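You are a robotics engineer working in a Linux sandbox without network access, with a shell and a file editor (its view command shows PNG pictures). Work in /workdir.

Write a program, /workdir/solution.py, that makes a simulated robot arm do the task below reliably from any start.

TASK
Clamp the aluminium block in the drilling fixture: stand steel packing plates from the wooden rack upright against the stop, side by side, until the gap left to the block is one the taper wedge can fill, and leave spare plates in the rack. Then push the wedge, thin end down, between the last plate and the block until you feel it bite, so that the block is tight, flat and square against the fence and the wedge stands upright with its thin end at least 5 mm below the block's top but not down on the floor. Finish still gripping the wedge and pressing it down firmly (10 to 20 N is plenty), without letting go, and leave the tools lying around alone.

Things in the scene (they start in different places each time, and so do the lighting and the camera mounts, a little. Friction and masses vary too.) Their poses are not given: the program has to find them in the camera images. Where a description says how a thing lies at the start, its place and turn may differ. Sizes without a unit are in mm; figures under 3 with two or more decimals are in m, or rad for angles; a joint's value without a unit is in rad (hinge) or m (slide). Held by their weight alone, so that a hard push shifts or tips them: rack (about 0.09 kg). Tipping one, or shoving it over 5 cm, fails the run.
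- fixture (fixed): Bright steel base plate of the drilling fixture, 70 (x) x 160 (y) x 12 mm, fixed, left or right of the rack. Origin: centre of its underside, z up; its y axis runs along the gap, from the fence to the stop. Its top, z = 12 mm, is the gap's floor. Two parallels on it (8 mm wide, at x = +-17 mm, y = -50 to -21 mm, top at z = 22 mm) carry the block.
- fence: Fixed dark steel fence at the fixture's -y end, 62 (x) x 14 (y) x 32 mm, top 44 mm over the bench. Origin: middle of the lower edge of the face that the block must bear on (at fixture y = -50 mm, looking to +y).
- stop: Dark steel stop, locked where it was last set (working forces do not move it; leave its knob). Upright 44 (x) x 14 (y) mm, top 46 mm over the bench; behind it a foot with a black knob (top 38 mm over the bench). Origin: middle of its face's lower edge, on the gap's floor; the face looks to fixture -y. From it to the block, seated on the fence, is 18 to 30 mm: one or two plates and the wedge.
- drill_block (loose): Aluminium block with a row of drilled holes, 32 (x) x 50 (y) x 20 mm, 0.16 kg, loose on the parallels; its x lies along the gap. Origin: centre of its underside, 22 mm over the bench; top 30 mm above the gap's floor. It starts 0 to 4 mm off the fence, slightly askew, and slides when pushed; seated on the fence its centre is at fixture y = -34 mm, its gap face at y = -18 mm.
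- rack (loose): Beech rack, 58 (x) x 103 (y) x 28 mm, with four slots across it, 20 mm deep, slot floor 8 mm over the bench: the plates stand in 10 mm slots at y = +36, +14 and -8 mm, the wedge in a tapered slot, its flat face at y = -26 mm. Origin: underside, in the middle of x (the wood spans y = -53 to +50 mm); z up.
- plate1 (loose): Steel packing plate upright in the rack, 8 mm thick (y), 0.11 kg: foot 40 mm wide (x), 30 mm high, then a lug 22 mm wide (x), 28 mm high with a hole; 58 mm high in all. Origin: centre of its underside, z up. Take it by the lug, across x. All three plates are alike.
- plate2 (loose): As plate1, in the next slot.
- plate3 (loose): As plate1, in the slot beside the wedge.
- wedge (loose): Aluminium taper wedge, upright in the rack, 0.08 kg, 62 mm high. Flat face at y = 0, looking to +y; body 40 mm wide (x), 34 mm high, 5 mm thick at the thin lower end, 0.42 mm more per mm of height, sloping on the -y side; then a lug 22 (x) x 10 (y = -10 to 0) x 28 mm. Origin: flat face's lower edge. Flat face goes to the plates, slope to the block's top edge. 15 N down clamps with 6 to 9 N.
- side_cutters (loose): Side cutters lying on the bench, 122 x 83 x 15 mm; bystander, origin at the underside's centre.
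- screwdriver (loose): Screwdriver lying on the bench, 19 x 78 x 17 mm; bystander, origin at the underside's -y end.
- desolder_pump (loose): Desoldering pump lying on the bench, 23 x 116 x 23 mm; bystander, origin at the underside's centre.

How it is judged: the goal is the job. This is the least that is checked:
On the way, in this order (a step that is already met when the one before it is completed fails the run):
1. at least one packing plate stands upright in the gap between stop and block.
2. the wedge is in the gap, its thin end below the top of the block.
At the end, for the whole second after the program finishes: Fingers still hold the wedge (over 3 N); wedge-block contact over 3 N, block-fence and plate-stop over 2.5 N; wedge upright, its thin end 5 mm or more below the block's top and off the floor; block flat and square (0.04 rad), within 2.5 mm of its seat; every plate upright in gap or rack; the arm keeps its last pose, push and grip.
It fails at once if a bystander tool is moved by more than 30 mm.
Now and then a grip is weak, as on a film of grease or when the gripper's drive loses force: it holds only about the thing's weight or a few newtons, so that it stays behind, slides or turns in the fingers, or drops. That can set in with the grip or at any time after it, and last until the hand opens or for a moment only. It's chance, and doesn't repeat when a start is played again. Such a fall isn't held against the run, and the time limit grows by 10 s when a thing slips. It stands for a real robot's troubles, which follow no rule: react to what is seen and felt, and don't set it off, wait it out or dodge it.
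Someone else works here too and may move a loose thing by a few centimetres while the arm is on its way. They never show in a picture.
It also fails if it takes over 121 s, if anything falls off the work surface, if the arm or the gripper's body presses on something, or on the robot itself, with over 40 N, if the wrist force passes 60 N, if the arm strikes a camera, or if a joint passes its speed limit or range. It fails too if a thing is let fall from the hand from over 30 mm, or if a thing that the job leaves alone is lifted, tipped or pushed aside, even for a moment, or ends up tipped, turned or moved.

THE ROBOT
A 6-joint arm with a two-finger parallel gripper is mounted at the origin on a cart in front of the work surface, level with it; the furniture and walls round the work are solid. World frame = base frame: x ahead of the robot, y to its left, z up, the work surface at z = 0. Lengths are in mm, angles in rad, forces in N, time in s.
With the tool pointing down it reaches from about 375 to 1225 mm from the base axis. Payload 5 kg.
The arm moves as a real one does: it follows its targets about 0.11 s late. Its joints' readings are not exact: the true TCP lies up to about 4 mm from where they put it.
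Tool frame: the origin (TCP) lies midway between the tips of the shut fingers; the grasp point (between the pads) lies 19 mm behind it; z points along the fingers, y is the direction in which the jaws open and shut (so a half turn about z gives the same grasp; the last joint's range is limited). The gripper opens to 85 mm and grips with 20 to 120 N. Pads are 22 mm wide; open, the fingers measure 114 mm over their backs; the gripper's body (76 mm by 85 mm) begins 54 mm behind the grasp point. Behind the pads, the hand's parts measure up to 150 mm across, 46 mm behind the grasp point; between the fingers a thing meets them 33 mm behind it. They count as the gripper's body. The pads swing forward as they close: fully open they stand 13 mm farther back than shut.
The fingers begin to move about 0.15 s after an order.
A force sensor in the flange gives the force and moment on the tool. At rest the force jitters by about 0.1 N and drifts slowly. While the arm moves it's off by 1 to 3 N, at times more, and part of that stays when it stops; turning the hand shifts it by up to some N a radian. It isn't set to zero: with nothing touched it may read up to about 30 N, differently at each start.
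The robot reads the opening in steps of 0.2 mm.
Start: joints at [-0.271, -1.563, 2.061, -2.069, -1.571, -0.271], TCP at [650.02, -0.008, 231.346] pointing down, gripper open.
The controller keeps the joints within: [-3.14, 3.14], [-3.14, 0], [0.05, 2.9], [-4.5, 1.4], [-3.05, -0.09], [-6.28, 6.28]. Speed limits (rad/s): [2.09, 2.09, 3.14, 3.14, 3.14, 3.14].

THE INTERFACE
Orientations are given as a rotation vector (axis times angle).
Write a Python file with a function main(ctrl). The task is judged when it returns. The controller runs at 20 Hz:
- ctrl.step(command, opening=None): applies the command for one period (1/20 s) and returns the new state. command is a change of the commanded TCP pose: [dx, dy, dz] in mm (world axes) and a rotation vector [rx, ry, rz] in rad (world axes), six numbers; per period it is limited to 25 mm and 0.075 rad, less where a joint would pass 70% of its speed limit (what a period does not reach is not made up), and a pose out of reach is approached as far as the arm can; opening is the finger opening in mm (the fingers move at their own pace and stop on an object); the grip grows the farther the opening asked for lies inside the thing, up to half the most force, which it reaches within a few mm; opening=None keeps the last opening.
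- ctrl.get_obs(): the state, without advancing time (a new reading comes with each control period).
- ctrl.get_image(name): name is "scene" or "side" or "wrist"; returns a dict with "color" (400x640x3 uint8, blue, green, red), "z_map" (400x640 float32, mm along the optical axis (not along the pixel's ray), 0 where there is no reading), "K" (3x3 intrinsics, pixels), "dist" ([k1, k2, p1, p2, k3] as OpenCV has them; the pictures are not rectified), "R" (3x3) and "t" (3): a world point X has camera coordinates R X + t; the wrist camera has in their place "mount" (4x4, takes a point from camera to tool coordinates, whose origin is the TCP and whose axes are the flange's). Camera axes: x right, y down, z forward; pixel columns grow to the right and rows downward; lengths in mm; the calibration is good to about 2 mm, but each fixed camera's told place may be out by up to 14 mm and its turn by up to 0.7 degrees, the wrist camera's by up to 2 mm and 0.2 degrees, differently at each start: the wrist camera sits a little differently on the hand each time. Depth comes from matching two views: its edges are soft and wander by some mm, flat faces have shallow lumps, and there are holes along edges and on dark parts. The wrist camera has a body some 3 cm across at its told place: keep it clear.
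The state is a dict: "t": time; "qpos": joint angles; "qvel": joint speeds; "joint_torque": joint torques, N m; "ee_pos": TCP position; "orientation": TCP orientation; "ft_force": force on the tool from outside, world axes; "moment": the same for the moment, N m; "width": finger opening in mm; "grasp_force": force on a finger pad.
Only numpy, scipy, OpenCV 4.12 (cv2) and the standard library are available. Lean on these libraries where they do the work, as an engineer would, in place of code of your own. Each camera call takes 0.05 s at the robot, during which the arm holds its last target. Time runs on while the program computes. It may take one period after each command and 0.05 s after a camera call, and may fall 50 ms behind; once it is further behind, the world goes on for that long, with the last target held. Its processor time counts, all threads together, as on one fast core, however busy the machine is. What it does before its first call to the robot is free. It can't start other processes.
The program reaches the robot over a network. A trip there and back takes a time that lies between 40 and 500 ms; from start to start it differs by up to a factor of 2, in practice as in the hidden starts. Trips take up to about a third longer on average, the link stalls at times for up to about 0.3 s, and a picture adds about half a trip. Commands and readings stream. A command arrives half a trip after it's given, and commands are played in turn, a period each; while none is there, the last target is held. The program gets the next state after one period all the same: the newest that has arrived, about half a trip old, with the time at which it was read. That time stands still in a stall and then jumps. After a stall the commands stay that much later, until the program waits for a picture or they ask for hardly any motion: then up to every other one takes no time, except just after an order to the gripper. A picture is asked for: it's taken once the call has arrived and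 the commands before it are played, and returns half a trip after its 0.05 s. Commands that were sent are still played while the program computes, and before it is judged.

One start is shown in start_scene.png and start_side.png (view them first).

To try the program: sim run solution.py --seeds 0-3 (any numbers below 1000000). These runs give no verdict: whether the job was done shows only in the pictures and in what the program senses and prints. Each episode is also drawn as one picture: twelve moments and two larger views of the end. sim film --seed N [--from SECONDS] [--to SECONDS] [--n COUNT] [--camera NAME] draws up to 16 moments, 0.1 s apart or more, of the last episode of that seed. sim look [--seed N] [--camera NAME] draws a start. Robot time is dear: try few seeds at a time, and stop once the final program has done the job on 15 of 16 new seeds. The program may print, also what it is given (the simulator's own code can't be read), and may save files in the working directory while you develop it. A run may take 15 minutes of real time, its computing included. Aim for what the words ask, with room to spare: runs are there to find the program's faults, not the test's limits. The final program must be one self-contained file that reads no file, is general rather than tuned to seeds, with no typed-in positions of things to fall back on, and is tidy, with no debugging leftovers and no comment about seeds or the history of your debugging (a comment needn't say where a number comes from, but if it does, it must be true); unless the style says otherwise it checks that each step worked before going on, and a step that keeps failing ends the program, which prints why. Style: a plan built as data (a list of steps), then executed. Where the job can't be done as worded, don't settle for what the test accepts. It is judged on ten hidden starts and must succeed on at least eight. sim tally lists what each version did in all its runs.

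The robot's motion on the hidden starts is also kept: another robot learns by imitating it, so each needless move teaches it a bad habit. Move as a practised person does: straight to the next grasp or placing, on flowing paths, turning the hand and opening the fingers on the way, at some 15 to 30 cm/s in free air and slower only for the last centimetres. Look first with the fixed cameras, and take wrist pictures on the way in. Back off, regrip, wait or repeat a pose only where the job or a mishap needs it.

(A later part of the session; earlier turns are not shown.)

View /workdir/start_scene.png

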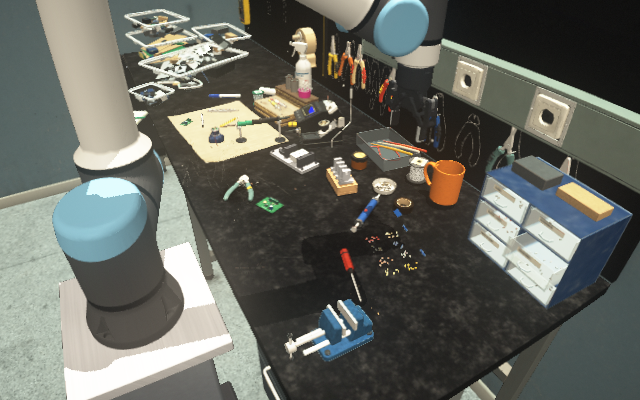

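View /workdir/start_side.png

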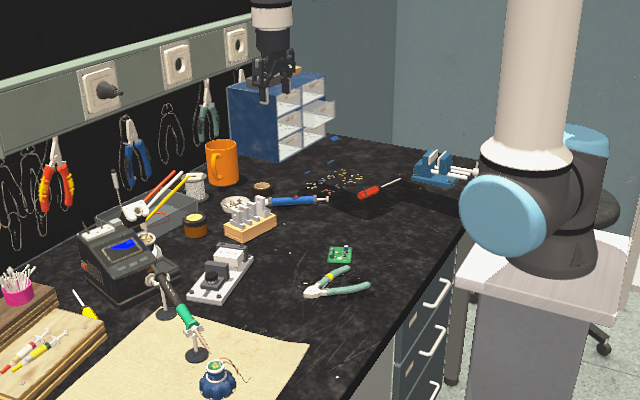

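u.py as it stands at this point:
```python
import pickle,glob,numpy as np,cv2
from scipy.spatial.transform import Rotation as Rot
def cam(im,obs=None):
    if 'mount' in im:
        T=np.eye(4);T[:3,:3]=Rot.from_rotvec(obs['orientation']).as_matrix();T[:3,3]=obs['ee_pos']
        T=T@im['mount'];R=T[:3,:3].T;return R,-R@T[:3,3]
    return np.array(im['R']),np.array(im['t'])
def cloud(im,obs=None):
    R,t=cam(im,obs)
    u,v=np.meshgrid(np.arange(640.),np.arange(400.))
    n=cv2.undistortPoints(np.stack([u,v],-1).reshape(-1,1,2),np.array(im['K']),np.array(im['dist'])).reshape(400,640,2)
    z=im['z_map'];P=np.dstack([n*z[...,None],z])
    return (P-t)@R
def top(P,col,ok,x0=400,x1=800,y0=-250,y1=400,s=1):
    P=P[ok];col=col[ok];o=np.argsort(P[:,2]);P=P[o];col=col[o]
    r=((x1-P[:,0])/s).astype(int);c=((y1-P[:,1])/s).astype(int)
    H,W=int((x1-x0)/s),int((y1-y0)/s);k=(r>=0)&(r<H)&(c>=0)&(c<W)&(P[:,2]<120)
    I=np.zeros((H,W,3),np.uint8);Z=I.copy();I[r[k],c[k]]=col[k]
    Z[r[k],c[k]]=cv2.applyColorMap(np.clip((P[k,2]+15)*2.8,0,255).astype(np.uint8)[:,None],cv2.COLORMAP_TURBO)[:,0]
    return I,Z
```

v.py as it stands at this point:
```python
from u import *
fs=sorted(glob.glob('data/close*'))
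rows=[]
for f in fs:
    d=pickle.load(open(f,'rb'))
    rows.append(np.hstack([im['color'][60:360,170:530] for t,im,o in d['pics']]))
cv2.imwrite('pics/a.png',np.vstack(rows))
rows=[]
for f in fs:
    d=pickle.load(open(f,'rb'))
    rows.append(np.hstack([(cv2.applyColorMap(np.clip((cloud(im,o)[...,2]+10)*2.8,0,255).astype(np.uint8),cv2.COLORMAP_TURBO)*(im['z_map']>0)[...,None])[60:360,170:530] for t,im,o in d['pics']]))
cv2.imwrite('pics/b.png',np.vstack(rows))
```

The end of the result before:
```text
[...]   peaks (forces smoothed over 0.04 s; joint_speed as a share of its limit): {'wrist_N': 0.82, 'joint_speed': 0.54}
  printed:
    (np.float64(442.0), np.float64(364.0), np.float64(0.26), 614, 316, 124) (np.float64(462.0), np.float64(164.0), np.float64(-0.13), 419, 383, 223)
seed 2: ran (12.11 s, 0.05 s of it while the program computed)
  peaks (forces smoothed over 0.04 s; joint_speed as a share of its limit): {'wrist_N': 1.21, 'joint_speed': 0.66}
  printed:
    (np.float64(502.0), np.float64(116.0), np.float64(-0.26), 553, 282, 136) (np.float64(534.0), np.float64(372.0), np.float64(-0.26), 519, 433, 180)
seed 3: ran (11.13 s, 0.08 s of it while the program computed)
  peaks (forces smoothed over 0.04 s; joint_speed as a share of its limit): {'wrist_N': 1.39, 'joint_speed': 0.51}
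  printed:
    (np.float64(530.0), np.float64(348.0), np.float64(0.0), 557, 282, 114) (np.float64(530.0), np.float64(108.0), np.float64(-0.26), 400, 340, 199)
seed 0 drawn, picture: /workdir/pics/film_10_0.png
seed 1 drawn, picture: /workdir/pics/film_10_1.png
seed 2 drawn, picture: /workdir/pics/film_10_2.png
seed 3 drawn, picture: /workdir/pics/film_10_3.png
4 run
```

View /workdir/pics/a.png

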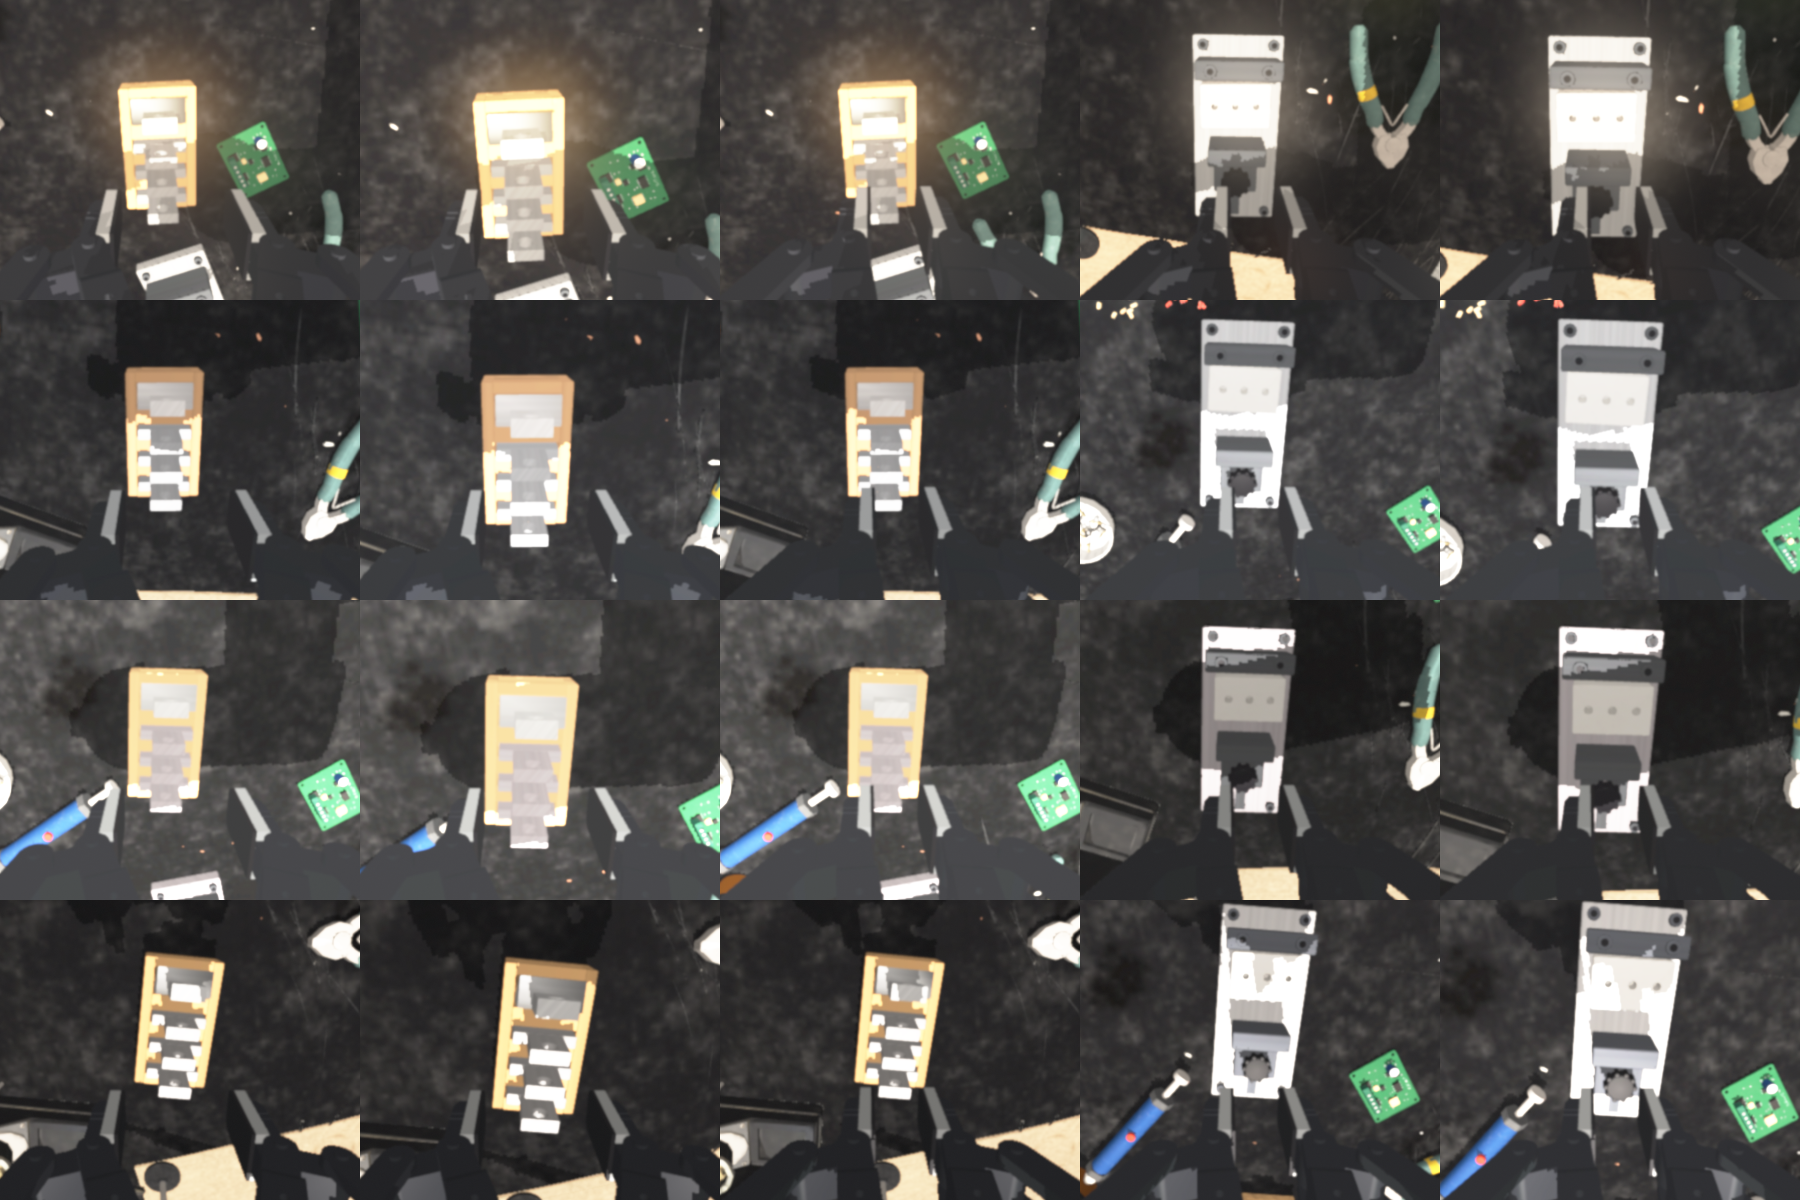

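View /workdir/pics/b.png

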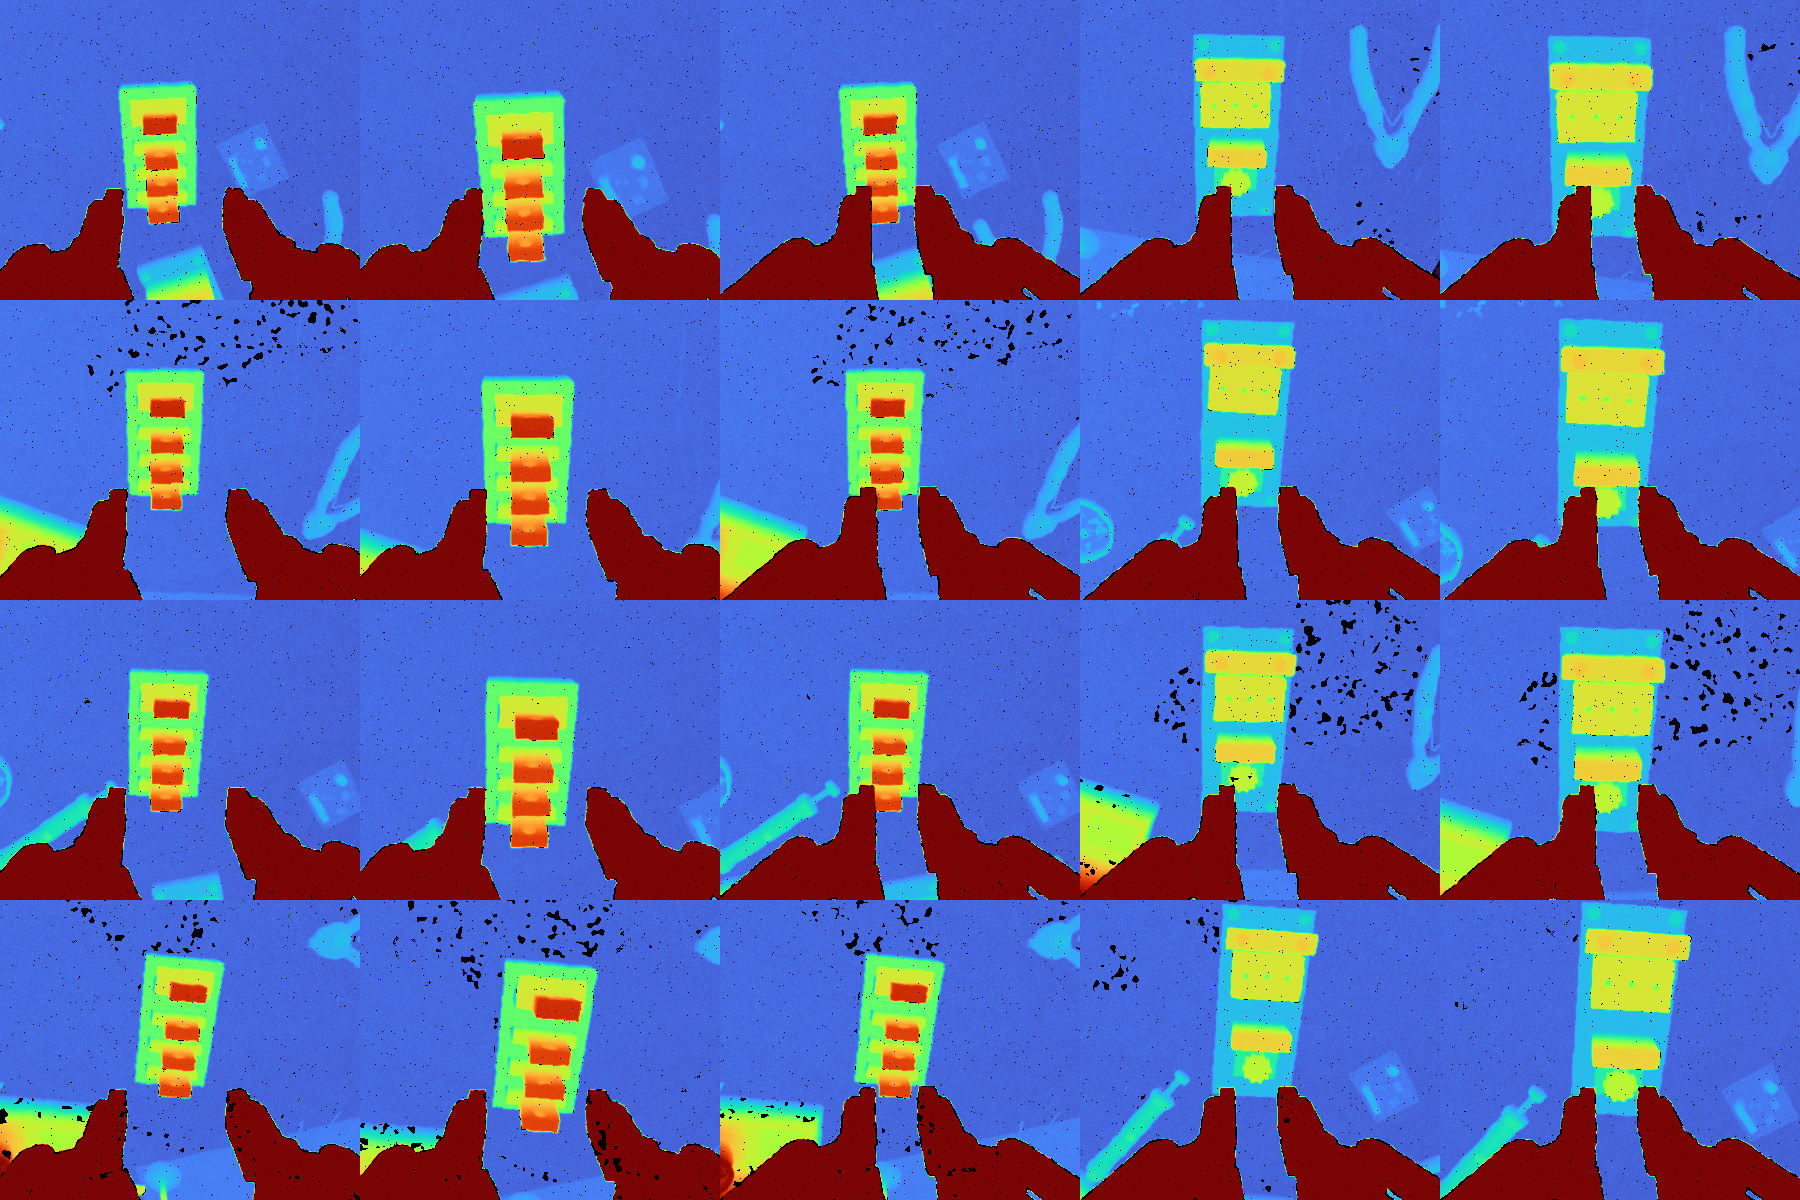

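```bash
cd /workdir; cat > v.py <<'E'
from u import *
np.set_printoptions(linewidth=220,precision=1,suppress=True)
fs=sorted(glob.glob('data/close*'))
rows=[]
for f in fs:
    d=pickle.load(open(f,'rb'))
    r=[]
    for k in (1,4):
        t,im,o=d['pics'][k];P=cloud(im,o);O=d['R' if k==1 else 'F']
        ok=(im['z_map']>0)
        Q=(P[ok]-[O[0],O[1],0])@Rot.from_euler('z',O[2]).as_matrix()
        print(t,'table',np.median(Q[(abs(Q[:,2])<8)&(np.hypot(Q[:,0],Q[:,1])<120),2]),Q[(abs(Q[:,2])<8)&(np.hypot(Q[:,0],Q[:,1])<120),2].std(),o['ee_pos'])
        q=Q[(abs(Q[:,0])<8)&(abs(Q[:,1])<90)&(Q[:,2]<110)]
        I=np.zeros((450,900,3),np.uint8)
        for z in range(0,80,10): I[420-z*5]=50
        for p in q: I[np.clip(int(420-p[2]*5),0,449),np.clip(int(450+p[1]*5),0,899)]=255
        r.append(I)
    rows.append(np.hstack(r))
cv2.imwrite('pics/a.png',np.vstack(rows[:3]))
t,im,o=d['pics'][4]
print(cloud(im,o)[140:215,330:335,2].T)
t,im,o=d['pics'][3];cv2.imwrite('pics/b.png',cv2.resize(np.hstack([im['color'][220:400,260:440],cv2.applyColorMap(np.clip((im['z_map']-110)*3,0,255).astype(np.uint8),cv2.COLORMAP_TURBO)[220:400,260:440]]),None,fx=5,fy=5,interpolation=0))
for c,o in d['log'][:45]: print(round(o['t'],3),c,o['ee_pos'],o['ft_force'],o['width'])
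E
python3 v.py
```

View /workdir/pics/a.png

View /workdir/pics/b.png

```text
r90 table 1.0089625222212861 1.0310011430077226 [461.  156.1  90. ]
f100 table 1.0680389906364278 0.9519072317016263 [442. 364. 100.]
r90 table 1.9342482143134487 0.8517358188152984 [543.  320.1  90. ]
f100 table 1.8049880269146934 0.9193005656115388 [526.  60. 100.]
r90 table 1.1657225952469066 0.8324043202946046 [527.9 100.3  90. ]
f100 table 1.3459022435412278 0.8857107359644061 [530. 348. 100.]
r90 table 1.037635256472411 0.8120214875509371 [531.9 364.3  90. ]
f100 table 0.9222943404351809 0.8834483714583271 [502. 116. 100.]
[[ 43.4  43.2  43.3  42.2  42.5  42.8  43.2  42.2  44.1  43.9  42.4  42.   42.2  42.6  43.9  42.6  42.5  43.1  43.6  43.6  43.6  43.5  43.3  42.6  43.2  41.4  41.7  42.3  34.   17.6  13.2  12.6  13.5  12.3  14.   13.5
   13.3  13.   13.8  13.2  13.1  13.3  12.8  12.7  12.9  13.5  12.3  12.1  12.7  13.5  12.7  13.8  14.2  17.4  19.7  21.6  22.5  26.3  27.8  30.7  32.2  35.2  37.3  38.8  40.8  41.3  44.1  45.1  46.6  47.1  46.6  46.7
   47.3  46.4  46.5]
 [ 42.7  42.6  43.5  42.5  42.6  42.6  43.4  41.4  42.5  42.8  42.9  43.4  42.8  42.8  43.   42.7  44.5  43.2  42.7  43.7  43.3  42.9  44.   43.7 241.6  42.7  43.1  41.2  36.2  17.   13.5  12.8  13.1  13.1  12.6  13.
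   13.1  14.4  13.9  12.3  12.6  13.7  13.7  12.9  13.   13.7  13.   12.5  12.4  14.   14.1  12.7  14.4  16.6  18.8  21.   23.5  24.2  28.3  32.9  32.5  35.   37.2  38.4  39.4  42.6  44.3  45.1  46.4  48.2  47.1  47.
   46.8  48.2  46.8]
 [ 42.8  43.2  42.8  42.4  43.   41.6  42.2  42.8  42.3  43.6  42.4  43.8  44.5  43.4  43.   43.3  41.5  42.   43.   42.8  43.6  42.9  42.4 241.6  42.8  42.   42.9  43.5  38.   18.   13.2  13.4  13.5  12.8  12.7  13.4
   13.2  13.9  13.7  12.6  12.7  13.2  12.4  12.8  13.   12.5  12.1  12.8  12.9  12.9  13.8  12.5  13.3  16.8  18.8  21.2  22.6  25.   25.7  30.5  32.9  34.7  35.6  39.   40.5  42.1  44.5  45.3  45.7  47.   46.4  47.1
   47.6  46.8  45.9]
 [ 42.   42.6  43.3  41.5  41.3  42.8  42.1  43.   42.2  44.3  43.8  43.   42.6  42.4  44.   42.5  42.3  43.6  43.5  43.4  42.7  43.5  43.   44.1  42.4  43.7  43.1  42.2  39.2  19.9  13.7  13.1  12.8  12.   12.9  14.7
   15.2  13.   13.4  12.9  12.   13.1  12.5  12.1  12.2  12.9  12.8  13.   13.2  13.2  12.6  15.   14.   16.5  16.8  21.   22.8  25.7  27.5  31.5  31.7  34.9  37.6  37.9  40.3  42.3  43.4  45.7  46.3  47.4  48.5  47.
   46.9  47.5  47.2]
 [ 42.5  42.2  39.5  34.4  36.1  39.8  41.6  41.4  43.8  42.5  42.1  43.5  43.3  42.6  43.3  41.9  42.9  43.6  44.7  42.9  43.5  42.9  43.5  43.8  43.3  43.6  42.2  44.   39.1  22.2  14.4  13.3  13.2  13.8  12.5  14.1
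   12.5  13.2  13.2  13.4  12.7  13.1  12.7  12.9  12.4  13.2  12.3  12.9  13.1  13.1  13.4  14.1  14.4  17.5  19.8  20.4  22.5  24.4  26.9  30.9  31.5  34.9  37.   37.9  40.6  42.3  45.1  45.2  45.2  48.   45.6  47.3
   47.2  46.1  47.8]]
0.517 [649.7   1.  231.1  -0. ] [650.   -0.  231.3] [ -0.5  -4.5 -17.9] 85.47
0.567 [648.7   4.1 230.2  -0. ] [650.   -0.  231.3] [ -0.5  -4.6 -17.8] 85.47
0.625 [647.1   9.  228.8  -0. ] [650.   -0.  231.3] [ -0.5  -4.4 -17.8] 85.47
0.667 [644.9  15.6 227.   -0.1] [650.   -0.  231.3] [ -0.4  -4.4 -17.8] 85.47
0.692 [642.3  23.9 224.7  -0.1] [650.   -0.  231.3] [ -0.4  -4.3 -17.8] 85.47
0.775 [639.1  33.6 222.   -0.2] [650.   -0.  231.3] [ -0.5  -4.4 -17.7] 85.47
0.825 [635.5  44.7 218.9  -0.2] [650.   -0.  231.3] [ -0.3  -4.3 -17.7] 85.47
0.875 [631.6  56.9 215.5  -0.3] [650.   -0.  231.3] [ -0.3  -4.4 -17.8] 85.47
0.925 [627.3  70.2 211.8  -0.4] [650.    0.2 231.3] [ -0.5  -4.8 -17.6] 85.47
0.95 [622.6  84.5 207.8  -0.4] [649.9   0.4 231.3] [ -0.5  -4.4 -17.5] 85.47
1.017 [617.8  99.5 203.7  -0.5] [649.5   1.7 230.9] [  0.3  -6.  -17. ] 83.91600000000001
1.067 [612.7 115.3 199.3  -0.6] [648.7   4.5 230.2] [ -0.2  -6.6 -16.7] 77.7
1.117 [607.4 131.5 194.8  -0.7] [647.3   8.9 228.9] [  0.3  -6.4 -16.8] 70.81800000000001
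1.158 [602.  148.2 190.1  -0.7] [645.6  13.9 227.5] [ -0.6  -6.3 -16.9] 65.046
1.2 [596.5 165.1 185.4  -0.8] [643.7  20.1 225.8] [ -1.   -5.8 -17.7] 59.052
1.267 [591.  182.1 180.7  -0.9] [639.8  32.2 222.4] [ -1.6  -6.6 -17.8] 50.616
1.317 [585.5 199.2 175.9  -1. ] [636.4  42.9 219.5] [ -0.8  -7.8 -18.2] 49.95
1.375 [580.  216.1 171.2  -1.1] [631.9  56.9 215.6] [ -0.3  -7.3 -18.8] 49.95
1.425 [574.6 232.8 166.6  -1.2] [627.6  70.  211.9] [ -0.   -7.3 -19.3] 49.95
1.475 [569.3 249.  162.1  -1.3] [623.1  84.2 208. ] [  0.1  -5.8 -19.8] 49.95
1.525 [564.2 264.7 157.7  -1.3] [618.3  99.1 203.8] [  0.4  -5.6 -19.7] 49.95
1.575 [559.3 279.8 153.5  -1.4] [613.3 114.7 199.5] [ -1.3  -4.7 -17.1] 49.95
1.625 [554.7 294.  149.5  -1.5] [608.1 130.8 195. ] [ -0.5  -6.5 -18.9] 49.95
1.675 [550.4 307.4 145.8  -1.5] [602.7 147.4 190.4] [ -0.6  -5.4 -18.2] 49.95
1.725 [546.4 319.6 142.4  -1.6] [597.3 164.2 185.7] [ -0.8  -6.9 -19.1] 49.95
1.758 [542.8 330.7 139.4  -1.7] [593.7 175.5 182.6] [ -0.1  -7.2 -18.2] 49.95
1.825 [539.7 340.4 136.6  -1.7] [586.3 198.1 176.3] [ -0.1  -5.3 -18.9] 49.95
1.85 [537.  348.6 134.4  -1.8] [583.5 206.5 174. ] [ -1.2  -5.3 -18.5] 49.95
1.908 [534.9 355.3 132.5  -1.8] [577.2 226.  168.5] [ -2.6  -6.3 -15.8] 49.95
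1.967 [533.3 360.2 131.1  -1.8] [571.  245.  163.2] [ -1.6  -4.4 -17.4] 49.95
2.025 [532.3 363.2 130.3  -1.8] [565.  263.3 158.1] [ -2.9  -4.1 -18.1] 49.95
2.075 [531.9 364.3 130.   -1.8] [560.1 278.3 154. ] [ -1.3  -5.2 -19.1] 49.95
2.117 [531.9 364.3 130.   -1.8] [556.2 290.2 150.6] [ -2.1  -4.3 -18.7] 49.95
2.167 [531.9 364.3 130.   -1.8] [551.8 303.6 146.9] [ -2.8  -4.6 -17.7] 49.95
2.225 [531.9 364.3 130.   -1.8] [547.1 318.  142.9] [ -2.7  -3.9 -18.8] 49.95
2.275 [531.9 364.3 130.   -1.8] [543.5 329.  139.8] [ -1.6  -4.9 -18.1] 49.95
2.325 [531.9 364.3 130.   -1.8] [540.3 338.7 137.1] [ -2.5  -4.2 -18.3] 49.95
2.375 [531.9 364.3 130.   -1.8] [537.6 347.  134.8] [ -3.5  -4.3 -18. ] 49.95
2.417 [531.9 364.3 130.   -1.8] [535.7 352.7 133.2] [ -3.7  -3.8 -17.8] 49.95
2.475 [531.9 364.3 130.   -1.8] [533.7 358.6 131.5] [ -3.3  -4.7 -18.8] 49.95
3.167 [531.9 364.3 129.2  -1.8] [531.9 364.3 130. ] [ -2.   -5.6 -17.4] 49.95
3.217 [531.9 364.3 127.   -1.8] [531.9 364.3 130. ] [ -2.2  -5.8 -17.3] 49.95
3.267 [531.9 364.3 123.8  -1.8] [531.9 364.3 130. ] [ -2.2  -5.7 -17.3] 49.95
3.317 [531.9 364.3 119.6  -1.8] [531.9 364.3 130. ] [ -2.2  -5.7 -17.2] 49.95
3.358 [531.9 364.3 115.   -1.8] [531.9 364.3 130. ] [ -2.   -5.8 -17.2] 49.95
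```

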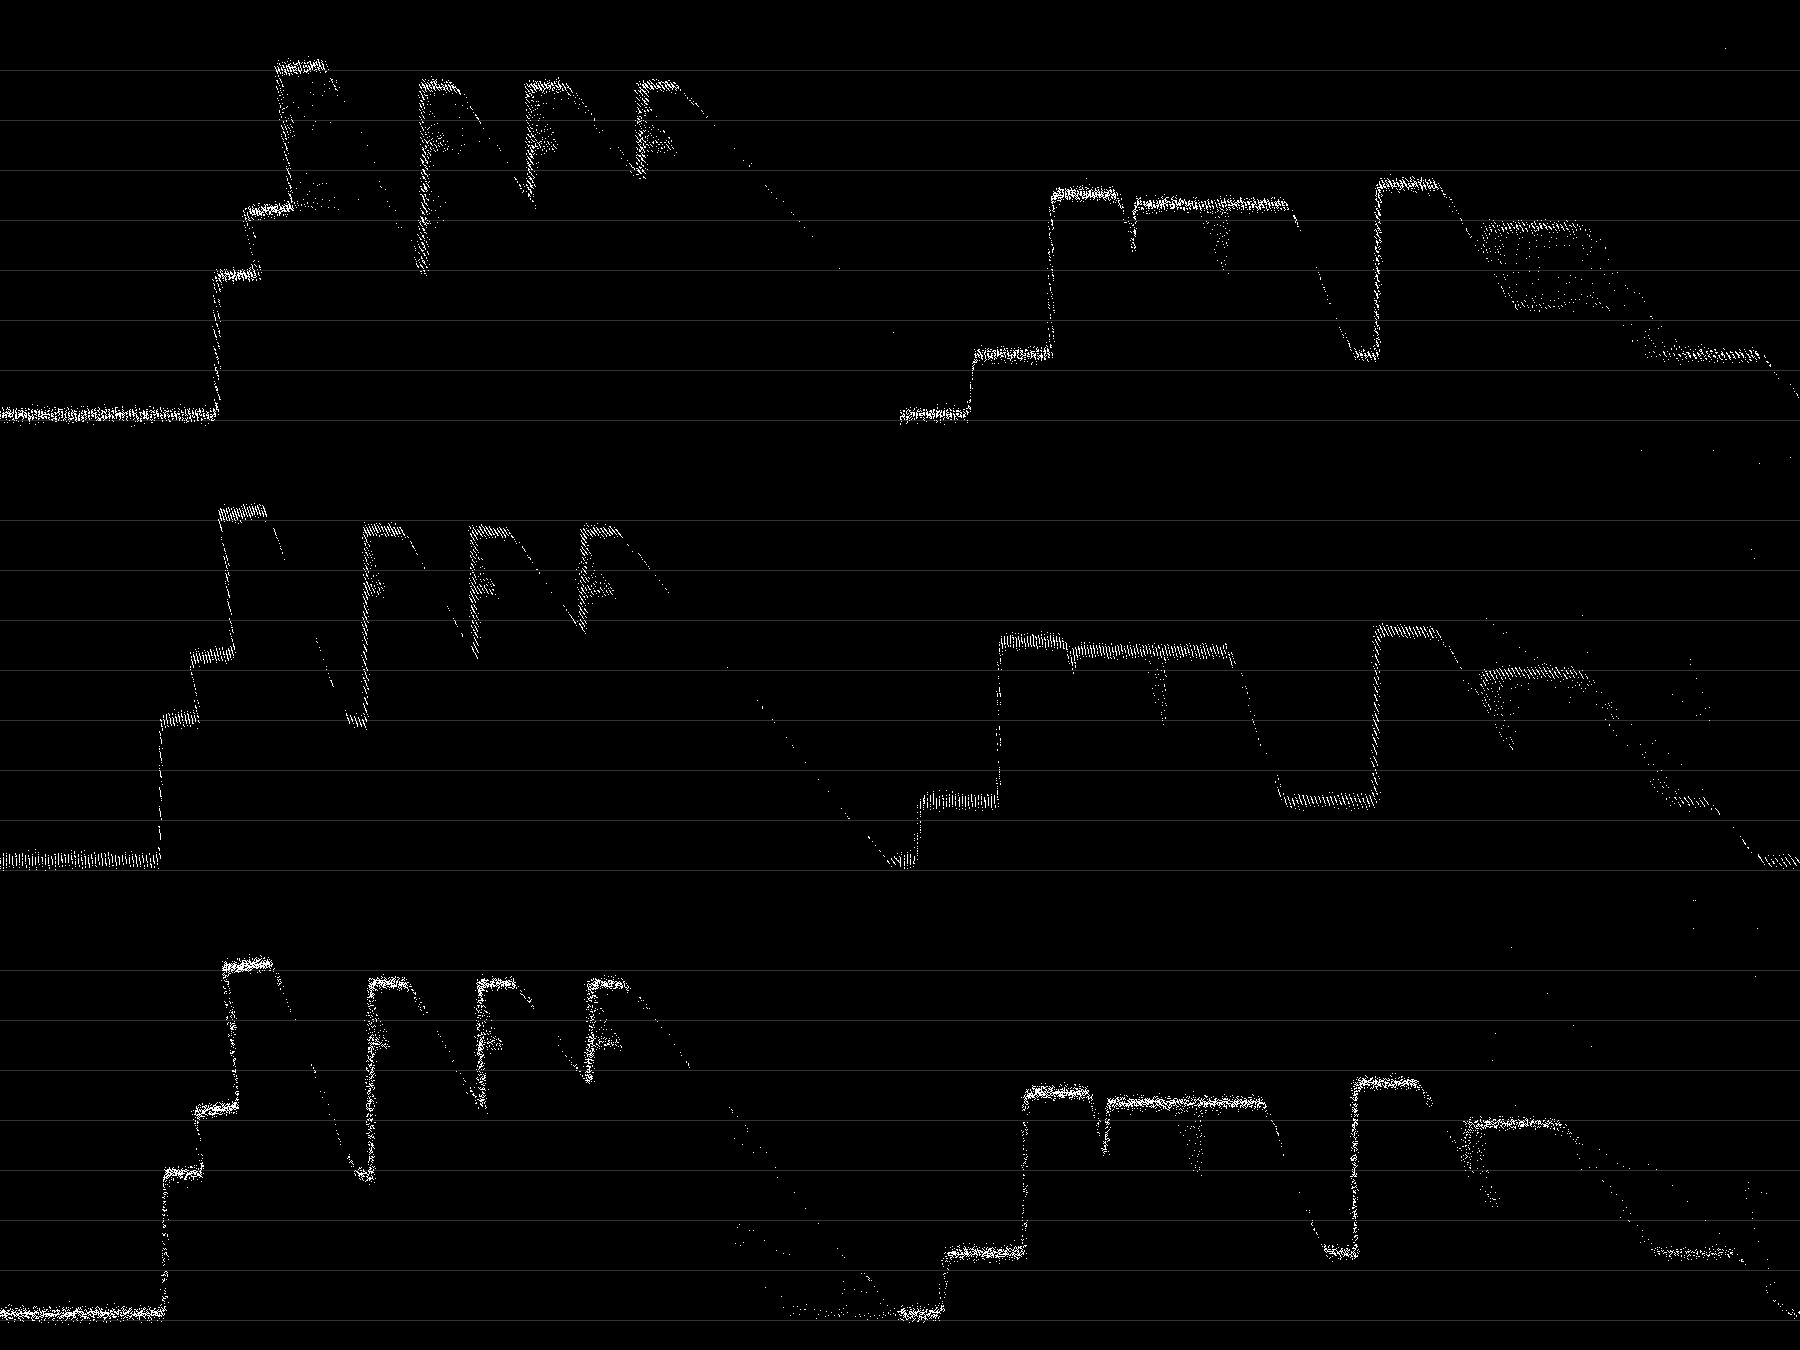

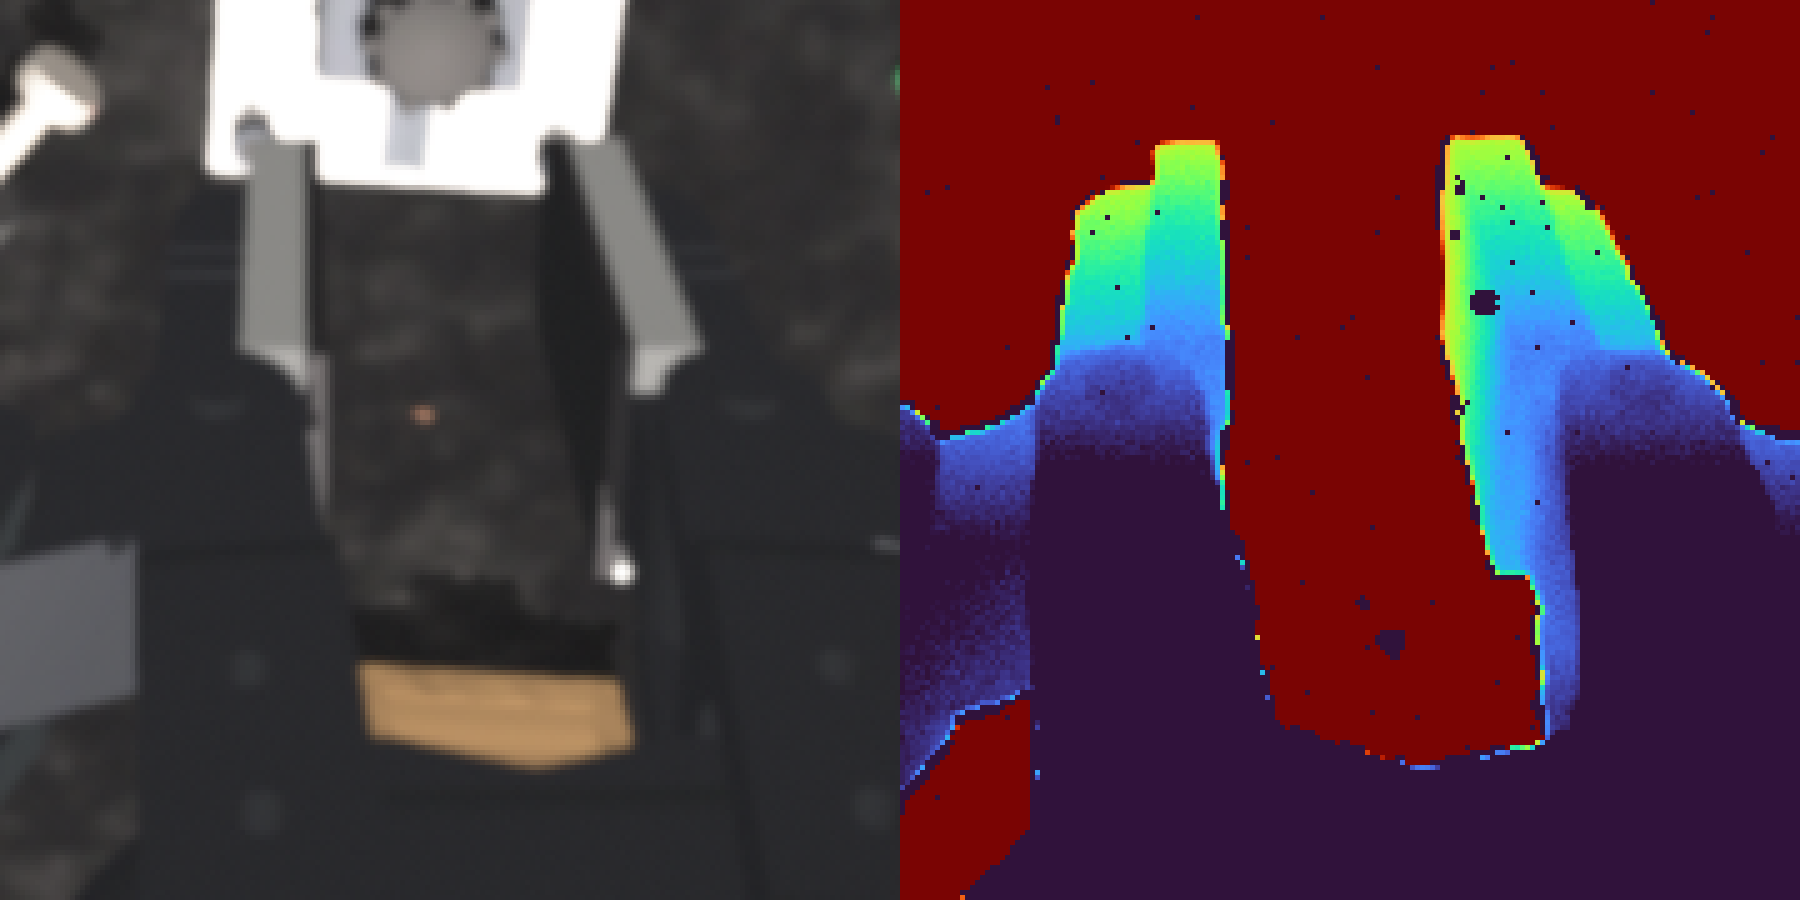

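```bash
cd /workdir; cat > p.py <<'E'
from u import *
import itertools,time
from scipy.spatial import ConvexHull
np.set_printoptions(linewidth=220,precision=2,suppress=True)
def box(w,y0,y1,z0,z1,x=0): return np.array(list(itertools.product((x-w/2,x+w/2),(y0,y1),(z0,z1))),float)
def pose(x=0,y=0,z=0,rx=0,ry=0,rz=0):
    T=np.eye(4);T[:3,:3]=Rot.from_rotvec([rx,ry,rz]).as_matrix();T[:3,3]=x,y,z;return T
def ap(T,P): return P@T[:3,:3].T+T[:3,3]
inv=np.linalg.inv
BASE=[box(70,-80,80,0,12),box(62,-64,-50,12,44)]
BENCH=[box(300,-150,150,-10,0)]
BLOCK=[box(50,-16,16,0,20)];STOP=[box(44,0,14,0,34)]
RACK=[box(58,-53,50,0,28)];PLATE=[box(40,-4,4,0,30),box(22,-4,4,30,58)]
WEDGE=[np.array([(x,y,z) for x in(-20,20) for y,z in((0,0),(-5,0),(0,34),(-19.28,34))],float),box(22,-10,0,34,62)]
def planes(shape,T,eye):
    out=[]
    for V in shape:
        V=ap(T,V);E=ConvexHull(np.r_[V,eye+(V-eye)*4]).equations
        E=E[np.unique(E.round(4),axis=0,return_index=True)[1]]
        out.append(E[E[:,:3]@eye+E[:,3]>-1e-3])
    return out
def dist(P,pl):
    best=np.full(len(P),1e9);N=np.zeros((len(P),3))
    for E in pl:
        D=P@E[:,:3].T+E[:,3];k=D.argmax(1);d=D[np.arange(len(P)),k];m=d<best
        best[m]=d[m];N[m]=E[k[m],:3]
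    return best,N
def fit(P,eye,shape,T,free,others=(),scales=(4,4,3,2,2,1,1,.7,.7)):
    P=P[dist(P,planes(shape,T,eye))[0]<2.5*scales[0]]
    do=dist(P,[E for s,U in others for E in planes(s,U,eye)])[0]
    for s in scales:
        d,N=dist(P,planes(shape,T,eye));k=(d<do)&(do>-2*s)&(abs(d)<3*s)
        n=N[k]@T[:3,:3];J=np.c_[n,np.cross(ap(inv(T),P[k]),n)][:,free]
        w=1-(d[k]/(3*s))**2
        x=np.zeros(6);x[free]=np.linalg.lstsq(J*w[:,None],d[k]*w,rcond=None)[0];T=T@pose(*x)
    return T,k.sum(),d[k].std()
def show(T): return np.r_[T[:3,3],Rot.from_matrix(T[:3,:3]).as_rotvec()*100]
if __name__=='__main__':
 for f in sorted(glob.glob('data/close*')):
    d=pickle.load(open(f,'rb'));print()
    for tag,im,o in d['pics']:
        t0=time.time()
        R,t=cam(im,o);eye=-R.T@t;A=cloud(im,o);TT=pose(*o['ee_pos'],*o['orientation'])
        ok=im['z_map']>0;hand=ok&(A[...,2]>o['ee_pos'][2]-8)
        P=A[ok&(cv2.dilate(hand.astype(np.uint8),np.ones((5,5)))==0)]
        w=o['width'];H=ap(inv(TT),A[ok&(im['z_map']<200)]);H=H[(H[:,2]>-30)&(H[:,2]<5)&(abs(H[:,1])<w/2+6.5)]
        pads=[ap(pose(0,s*(w/2+3.5),0),box(22,-3.5,3.5,-45,0)) for s in(-1,1)]
        e=ap(inv(TT),eye)
        U,n,sd=fit(H,e,pads,np.eye(4),[0,1,2],scales=(3,2,2,1,1,.7,.7,.5,.5));print(tag,w,'   pads',show(U)[:3],n,round(sd,2))
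        O=d['R' if tag[0]=='r' else 'F'];T=pose(O[0],O[1],0,0,0,O[2]);Q=ap(inv(T),P);P=P[(abs(Q[:,0])<60)&(abs(Q[:,1])<100)]
        if tag[0]=='f':
            sh=BASE+BENCH+[ap(pose(0,-32,22),BLOCK[0])]
            T,n,sd=fit(P[::3],eye,sh,T,[0,1,2,5],scales=(8,8,6,6,4,4,3,2))
            S=T@pose(0,6,12);B=T@pose(0,-32,22)
            S,*_=fit(P,eye,STOP,S,[1],[(BASE,T),(BLOCK,B)])
            B,*_=fit(P,eye,BLOCK,B,[0,1,5],[(BASE,T),(STOP,S)],scales=(2,2,1,1,.7,.7))
            T,n,sd=fit(P,eye,BASE+BENCH,T,[0,1,2,3,4,5],[(BLOCK,B),(STOP,S)],scales=(1,1,.7,.7))
            S,*_=fit(P,eye,STOP,T@pose(0,(inv(T)@S)[1,3],12),[0,1,2,5],[(BASE,T),(BLOCK,B)],scales=(1,1,.7,.7))
            print('  F',show(T),n,round(sd,2),'stop',show(inv(T)@S),'block',show(inv(T)@B),round(time.time()-t0,2))
        else:
            L=[(PLATE,pose(0,y,8)) for y in(36,14,-8)]+[(WEDGE,pose(0,-26,8))]
            T,n,sd=fit(P[::3],eye,RACK+BENCH+[ap(U,v) for s,U in L for v in s],T,[0,1,2,5],scales=(8,8,6,6,4,4,3,2))
            T,n,sd=fit(P,eye,RACK+BENCH,T,[0,1,2,3,4,5],[(s,T@U) for s,U in L],scales=(1,1,.7,.7))
            print('  R',show(T),n,round(sd,2))
            for i,(s,U) in enumerate(L):
                V,n,sd=fit(P,eye,s,T@U,[0,1,2,3,5],[(RACK,T)]+[(a,T@b) for j,(a,b) in enumerate(L) if j!=i],scales=(3,2,2,1,1,.7,.7))
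                print('      ',show(inv(T)@V),n,round(sd,2),round(time.time()-t0,2))
E
OMP_NUM_THREADS=1 python3 p.py
```

```text

r130 49.95    pads [ 0.35 -1.98 -6.16] 1723 0.31
  R [467.4  170.14   0.99  -0.21  -0.36  -5.65] 22755 0.68
       [-0.05 38.67  8.05  7.08 -0.04  0.5 ] 1030 0.8 0.18
       [ 0.1  14.27  7.99  0.32  0.    0.16] 1155 0.61 0.19
       [ 0.1  -8.1   8.22 -0.38 -0.   -0.38] 1256 0.53 0.21
       [  0.17 -25.25   8.41   9.32  -0.01  -0.36] 1949 0.6 0.22
r90 49.95    pads [ 0.37 -2.03 -5.42] 1739 0.31
  R [467.34 170.16   0.88  -0.18  -0.4   -5.16] 28095 0.65
       [ 0.22 36.33  7.96  1.46  0.01  0.77] 1427 0.67 0.19
       [ 0.23 13.53  7.94 -0.04 -0.   -0.49] 1576 0.54 0.2
       [ 0.13 -7.68  7.91  0.21 -0.   -0.46] 1691 0.54 0.22
       [  0.06 -25.16   8.48   9.46   0.02  -0.71] 2828 0.57 0.24
r130c 21.978    pads [ 0.37 -1.73 -4.36] 1289 0.35
  R [467.3  170.14   1.02  -0.16  -0.34  -5.5 ] 21591 0.69
       [-0.72 42.21  8.28 13.79  0.09 15.38] 759 0.86 0.16
       [ 0.12 14.38  7.92  0.52  0.    0.77] 1043 0.58 0.18
       [ 0.1  -7.85  8.08 -0.04 -0.   -0.24] 1265 0.53 0.19
       [  0.08 -25.13   8.46   9.69   0.05  -0.15] 1929 0.61 0.21
f130 21.978    pads [ 0.31 -1.77 -4.15] 1298 0.33
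  F [448.09 369.98   1.11  -0.07  -0.42  26.81] 21652 0.69 stop [ 0.21  1.16 12.06  0.    0.   -0.75] block [  2.16 -31.17  22.02   0.12   0.4    1.32] 0.13
f100 21.978    pads [ 0.35 -1.75 -4.08] 1306 0.35
  F [448.07 370.07   1.03  -0.1   -0.42  26.8 ] 25368 0.66 stop [ 0.14  1.17 12.06  0.    0.   -0.34] block [  2.01 -31.22  22.04   0.16   0.4    1.99] 0.15

r130 49.95    pads [ 0.36 -0.01 -6.04] 1772 0.33
  R [544.56 323.32   2.07  -0.13  -0.64  13.64] 22269 0.67
       [-0.13 39.28  7.95  8.41  0.04 -2.  ] 1090 0.8 0.14
       [-0.22 13.74  7.96 -0.53  0.    1.25] 1252 0.55 0.16
       [-0.09 -8.05  7.83 -0.14 -0.   -1.16] 1283 0.53 0.17
       [ -0.02 -25.21   8.35   9.53   0.05  -0.49] 1930 0.58 0.18
r90 49.95    pads [ 0.33 -0.02 -6.13] 1776 0.33
  R [544.46 323.25   1.89  -0.11  -0.68  13.47] 28067 0.64
       [ 0.02 39.44  7.99  8.12 -0.01 -0.78] 1450 0.85 0.17
       [-0.02 14.48  7.76  1.57  0.01  0.73] 1633 0.54 0.18
       [ 0.03 -7.84  8.07  0.06 -0.   -0.21] 1802 0.49 0.19
       [  0.07 -25.46   8.25   8.93   0.05  -0.99] 2827 0.57 0.21
r130c 21.978    pads [ 0.34  0.11 -5.3 ] 1427 0.33
  R [544.51 323.34   2.07  -0.1   -0.69  13.78] 21033 0.68
       [ 0.03 39.78  8.07  8.96 -0.01  7.35] 761 0.81 0.13
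       [ 0.13 14.12  8.02  0.37  0.    0.04] 1264 0.53 0.15
       [ 0.   -8.22  7.91 -0.34 -0.   -0.49] 1281 0.52 0.16
       [ -0.01 -25.17   8.32   9.79   0.04  -1.19] 1923 0.59 0.17
f130 21.978    pads [ 0.3   0.2  -4.79] 1414 0.34
  F [525.96  53.53   1.94  -0.21  -0.59 -29.17] 21675 0.68 stop [-0.08 11.44 12.04  0.   -0.   -0.88] block [  2.54 -32.83  22.03   0.11   0.61  -4.12] 0.12
f100 21.978    pads [ 0.31  0.12 -5.04] 1415 0.32
  F [525.92  53.55   1.78  -0.22  -0.62 -29.23] 25365 0.66 stop [-0.01 11.39 11.95 -0.   -0.   -0.3 ] block [  2.39 -32.92  22.03   0.12   0.64  -2.31] 0.14

r130 49.95    pads [ 1.16 -0.54 -6.12] 1746 0.3
  R [529.2  104.14   1.19  -0.19  -0.52 -20.95] 22496 0.68
       [-0.11 38.99  8.17  7.07  0.13 -3.35] 1102 0.77 0.15
       [-0.06 14.18  8.17 -0.19  0.    0.46] 1247 0.53 0.16
       [ 0.02 -7.99  8.04 -0.65 -0.   -0.69] 1315 0.52 0.17
       [ -0.07 -25.25   8.49   9.57   0.06   0.37] 1938 0.6 0.19
r90 49.95    pads [ 1.15 -0.57 -5.5 ] 1776 0.32
  R [529.13 104.12   1.13  -0.18  -0.5  -20.73] 27863 0.64
       [-0.15 39.85  8.27  8.49  0.   -1.5 ] 1439 0.82 0.17
       [ 0.1  14.18  8.06  0.38  0.    0.51] 1631 0.55 0.18
       [-0.02 -7.78  8.13  0.13  0.    0.53] 1846 0.5 0.2
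       [ -0.08 -24.95   8.55  10.04   0.06   0.22] 2887 0.57 0.21
r130c 21.978    pads [ 1.3  -0.3  -5.09] 1366 0.33
  R [529.19 104.19   1.2   -0.16  -0.49 -20.93] 21250 0.68
       [-0.58 40.46  8.24  9.89 -0.05  8.08] 759 0.79 0.14
       [ 0.03 13.86  8.18 -0.78  0.01  1.32] 1261 0.55 0.15
       [-0.04 -8.14  8.11 -0.98 -0.   -0.34] 1300 0.55 0.16
       [  0.12 -25.14   8.55   9.97   0.08  -0.84] 1931 0.61 0.18
f130 21.978    pads [ 1.31 -0.38 -4.19] 1383 0.34
  F [531.19 346.84   1.37  -0.04  -0.52   4.71] 20761 0.68 stop [ 0.3   2.29 12.05 -0.    0.    0.39] block [ -1.06 -31.16  22.09   0.05   0.52   0.41] 0.12
f100 21.978    pads [ 1.28 -0.37 -4.94] 1424 0.32
  F [531.11 346.89   1.32  -0.02  -0.53   4.93] 24491 0.66 stop [ 0.22  2.11 12.08  0.   -0.    0.81] block [ -0.96 -31.23  22.07   0.03   0.53  -0.1 ] 0.14

r130 49.95    pads [-0.3  -0.44 -5.61] 1682 0.32
  R [522.96 359.07   1.14  -0.14  -0.3  -27.04] 22139 0.68
       [-0.3  39.36  8.06  8.18  0.12 -3.88] 1136 0.78 0.14
       [-0.21 13.98  7.96 -0.15  0.   -0.1 ] 1307 0.52 0.15
       [-0.06 -7.96  7.97 -0.06 -0.   -0.31] 1233 0.51 0.16
       [ -0.11 -25.11   8.39  10.29   0.1   -0.15] 1916 0.61 0.17
r90 49.95    pads [-0.31 -0.43 -6.02] 1671 0.33
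  R [522.9  359.05   0.98  -0.1   -0.26 -26.73] 26564 0.65
       [-0.15 38.83  8.    7.36  0.2  -5.04] 1599 0.77 0.14
       [-0.03 14.47  7.84  1.33  0.   -0.06] 1783 0.5 0.16
       [-0.29 -7.86  7.95  0.15 -0.   -0.8 ] 1893 0.47 0.17
       [ -0.26 -25.3    8.34   9.52   0.13   0.98] 2826 0.56 0.19
r130c 21.978    pads [-0.14 -0.38 -4.78] 1353 0.34
  R [522.87 358.95   1.14  -0.1   -0.26 -27.27] 20692 0.68
       [-0.33 39.23  8.04  7.68  0.17 -1.12] 1158 0.79 0.13
       [-0.27 14.3   7.99  0.12 -0.   -0.75] 1294 0.51 0.14
       [-0.07 -7.85  7.96 -0.37  0.    0.93] 1254 0.51 0.15
       [ -0.22 -25.01   8.43  10.23   0.09   1.07] 1933 0.6 0.16
f130 21.978    pads [-0.18 -0.31 -4.69] 1367 0.35
  F [488.05 102.03   0.98  -0.24  -0.2  -24.67] 21031 0.68 stop [-0.07  8.41 11.97  0.    0.   -0.05] block [  0.36 -32.1   22.03   0.22   0.23   0.57] 0.11
f100 21.978    pads [-0.18 -0.32 -4.62] 1425 0.33
  F [488.07 102.14   0.87  -0.22  -0.18 -24.53] 24549 0.66 stop [ 0.03  8.38 11.99 -0.   -0.    0.56] block [  0.55 -32.29  22.04   0.2    0.21   0.61] 0.12
```

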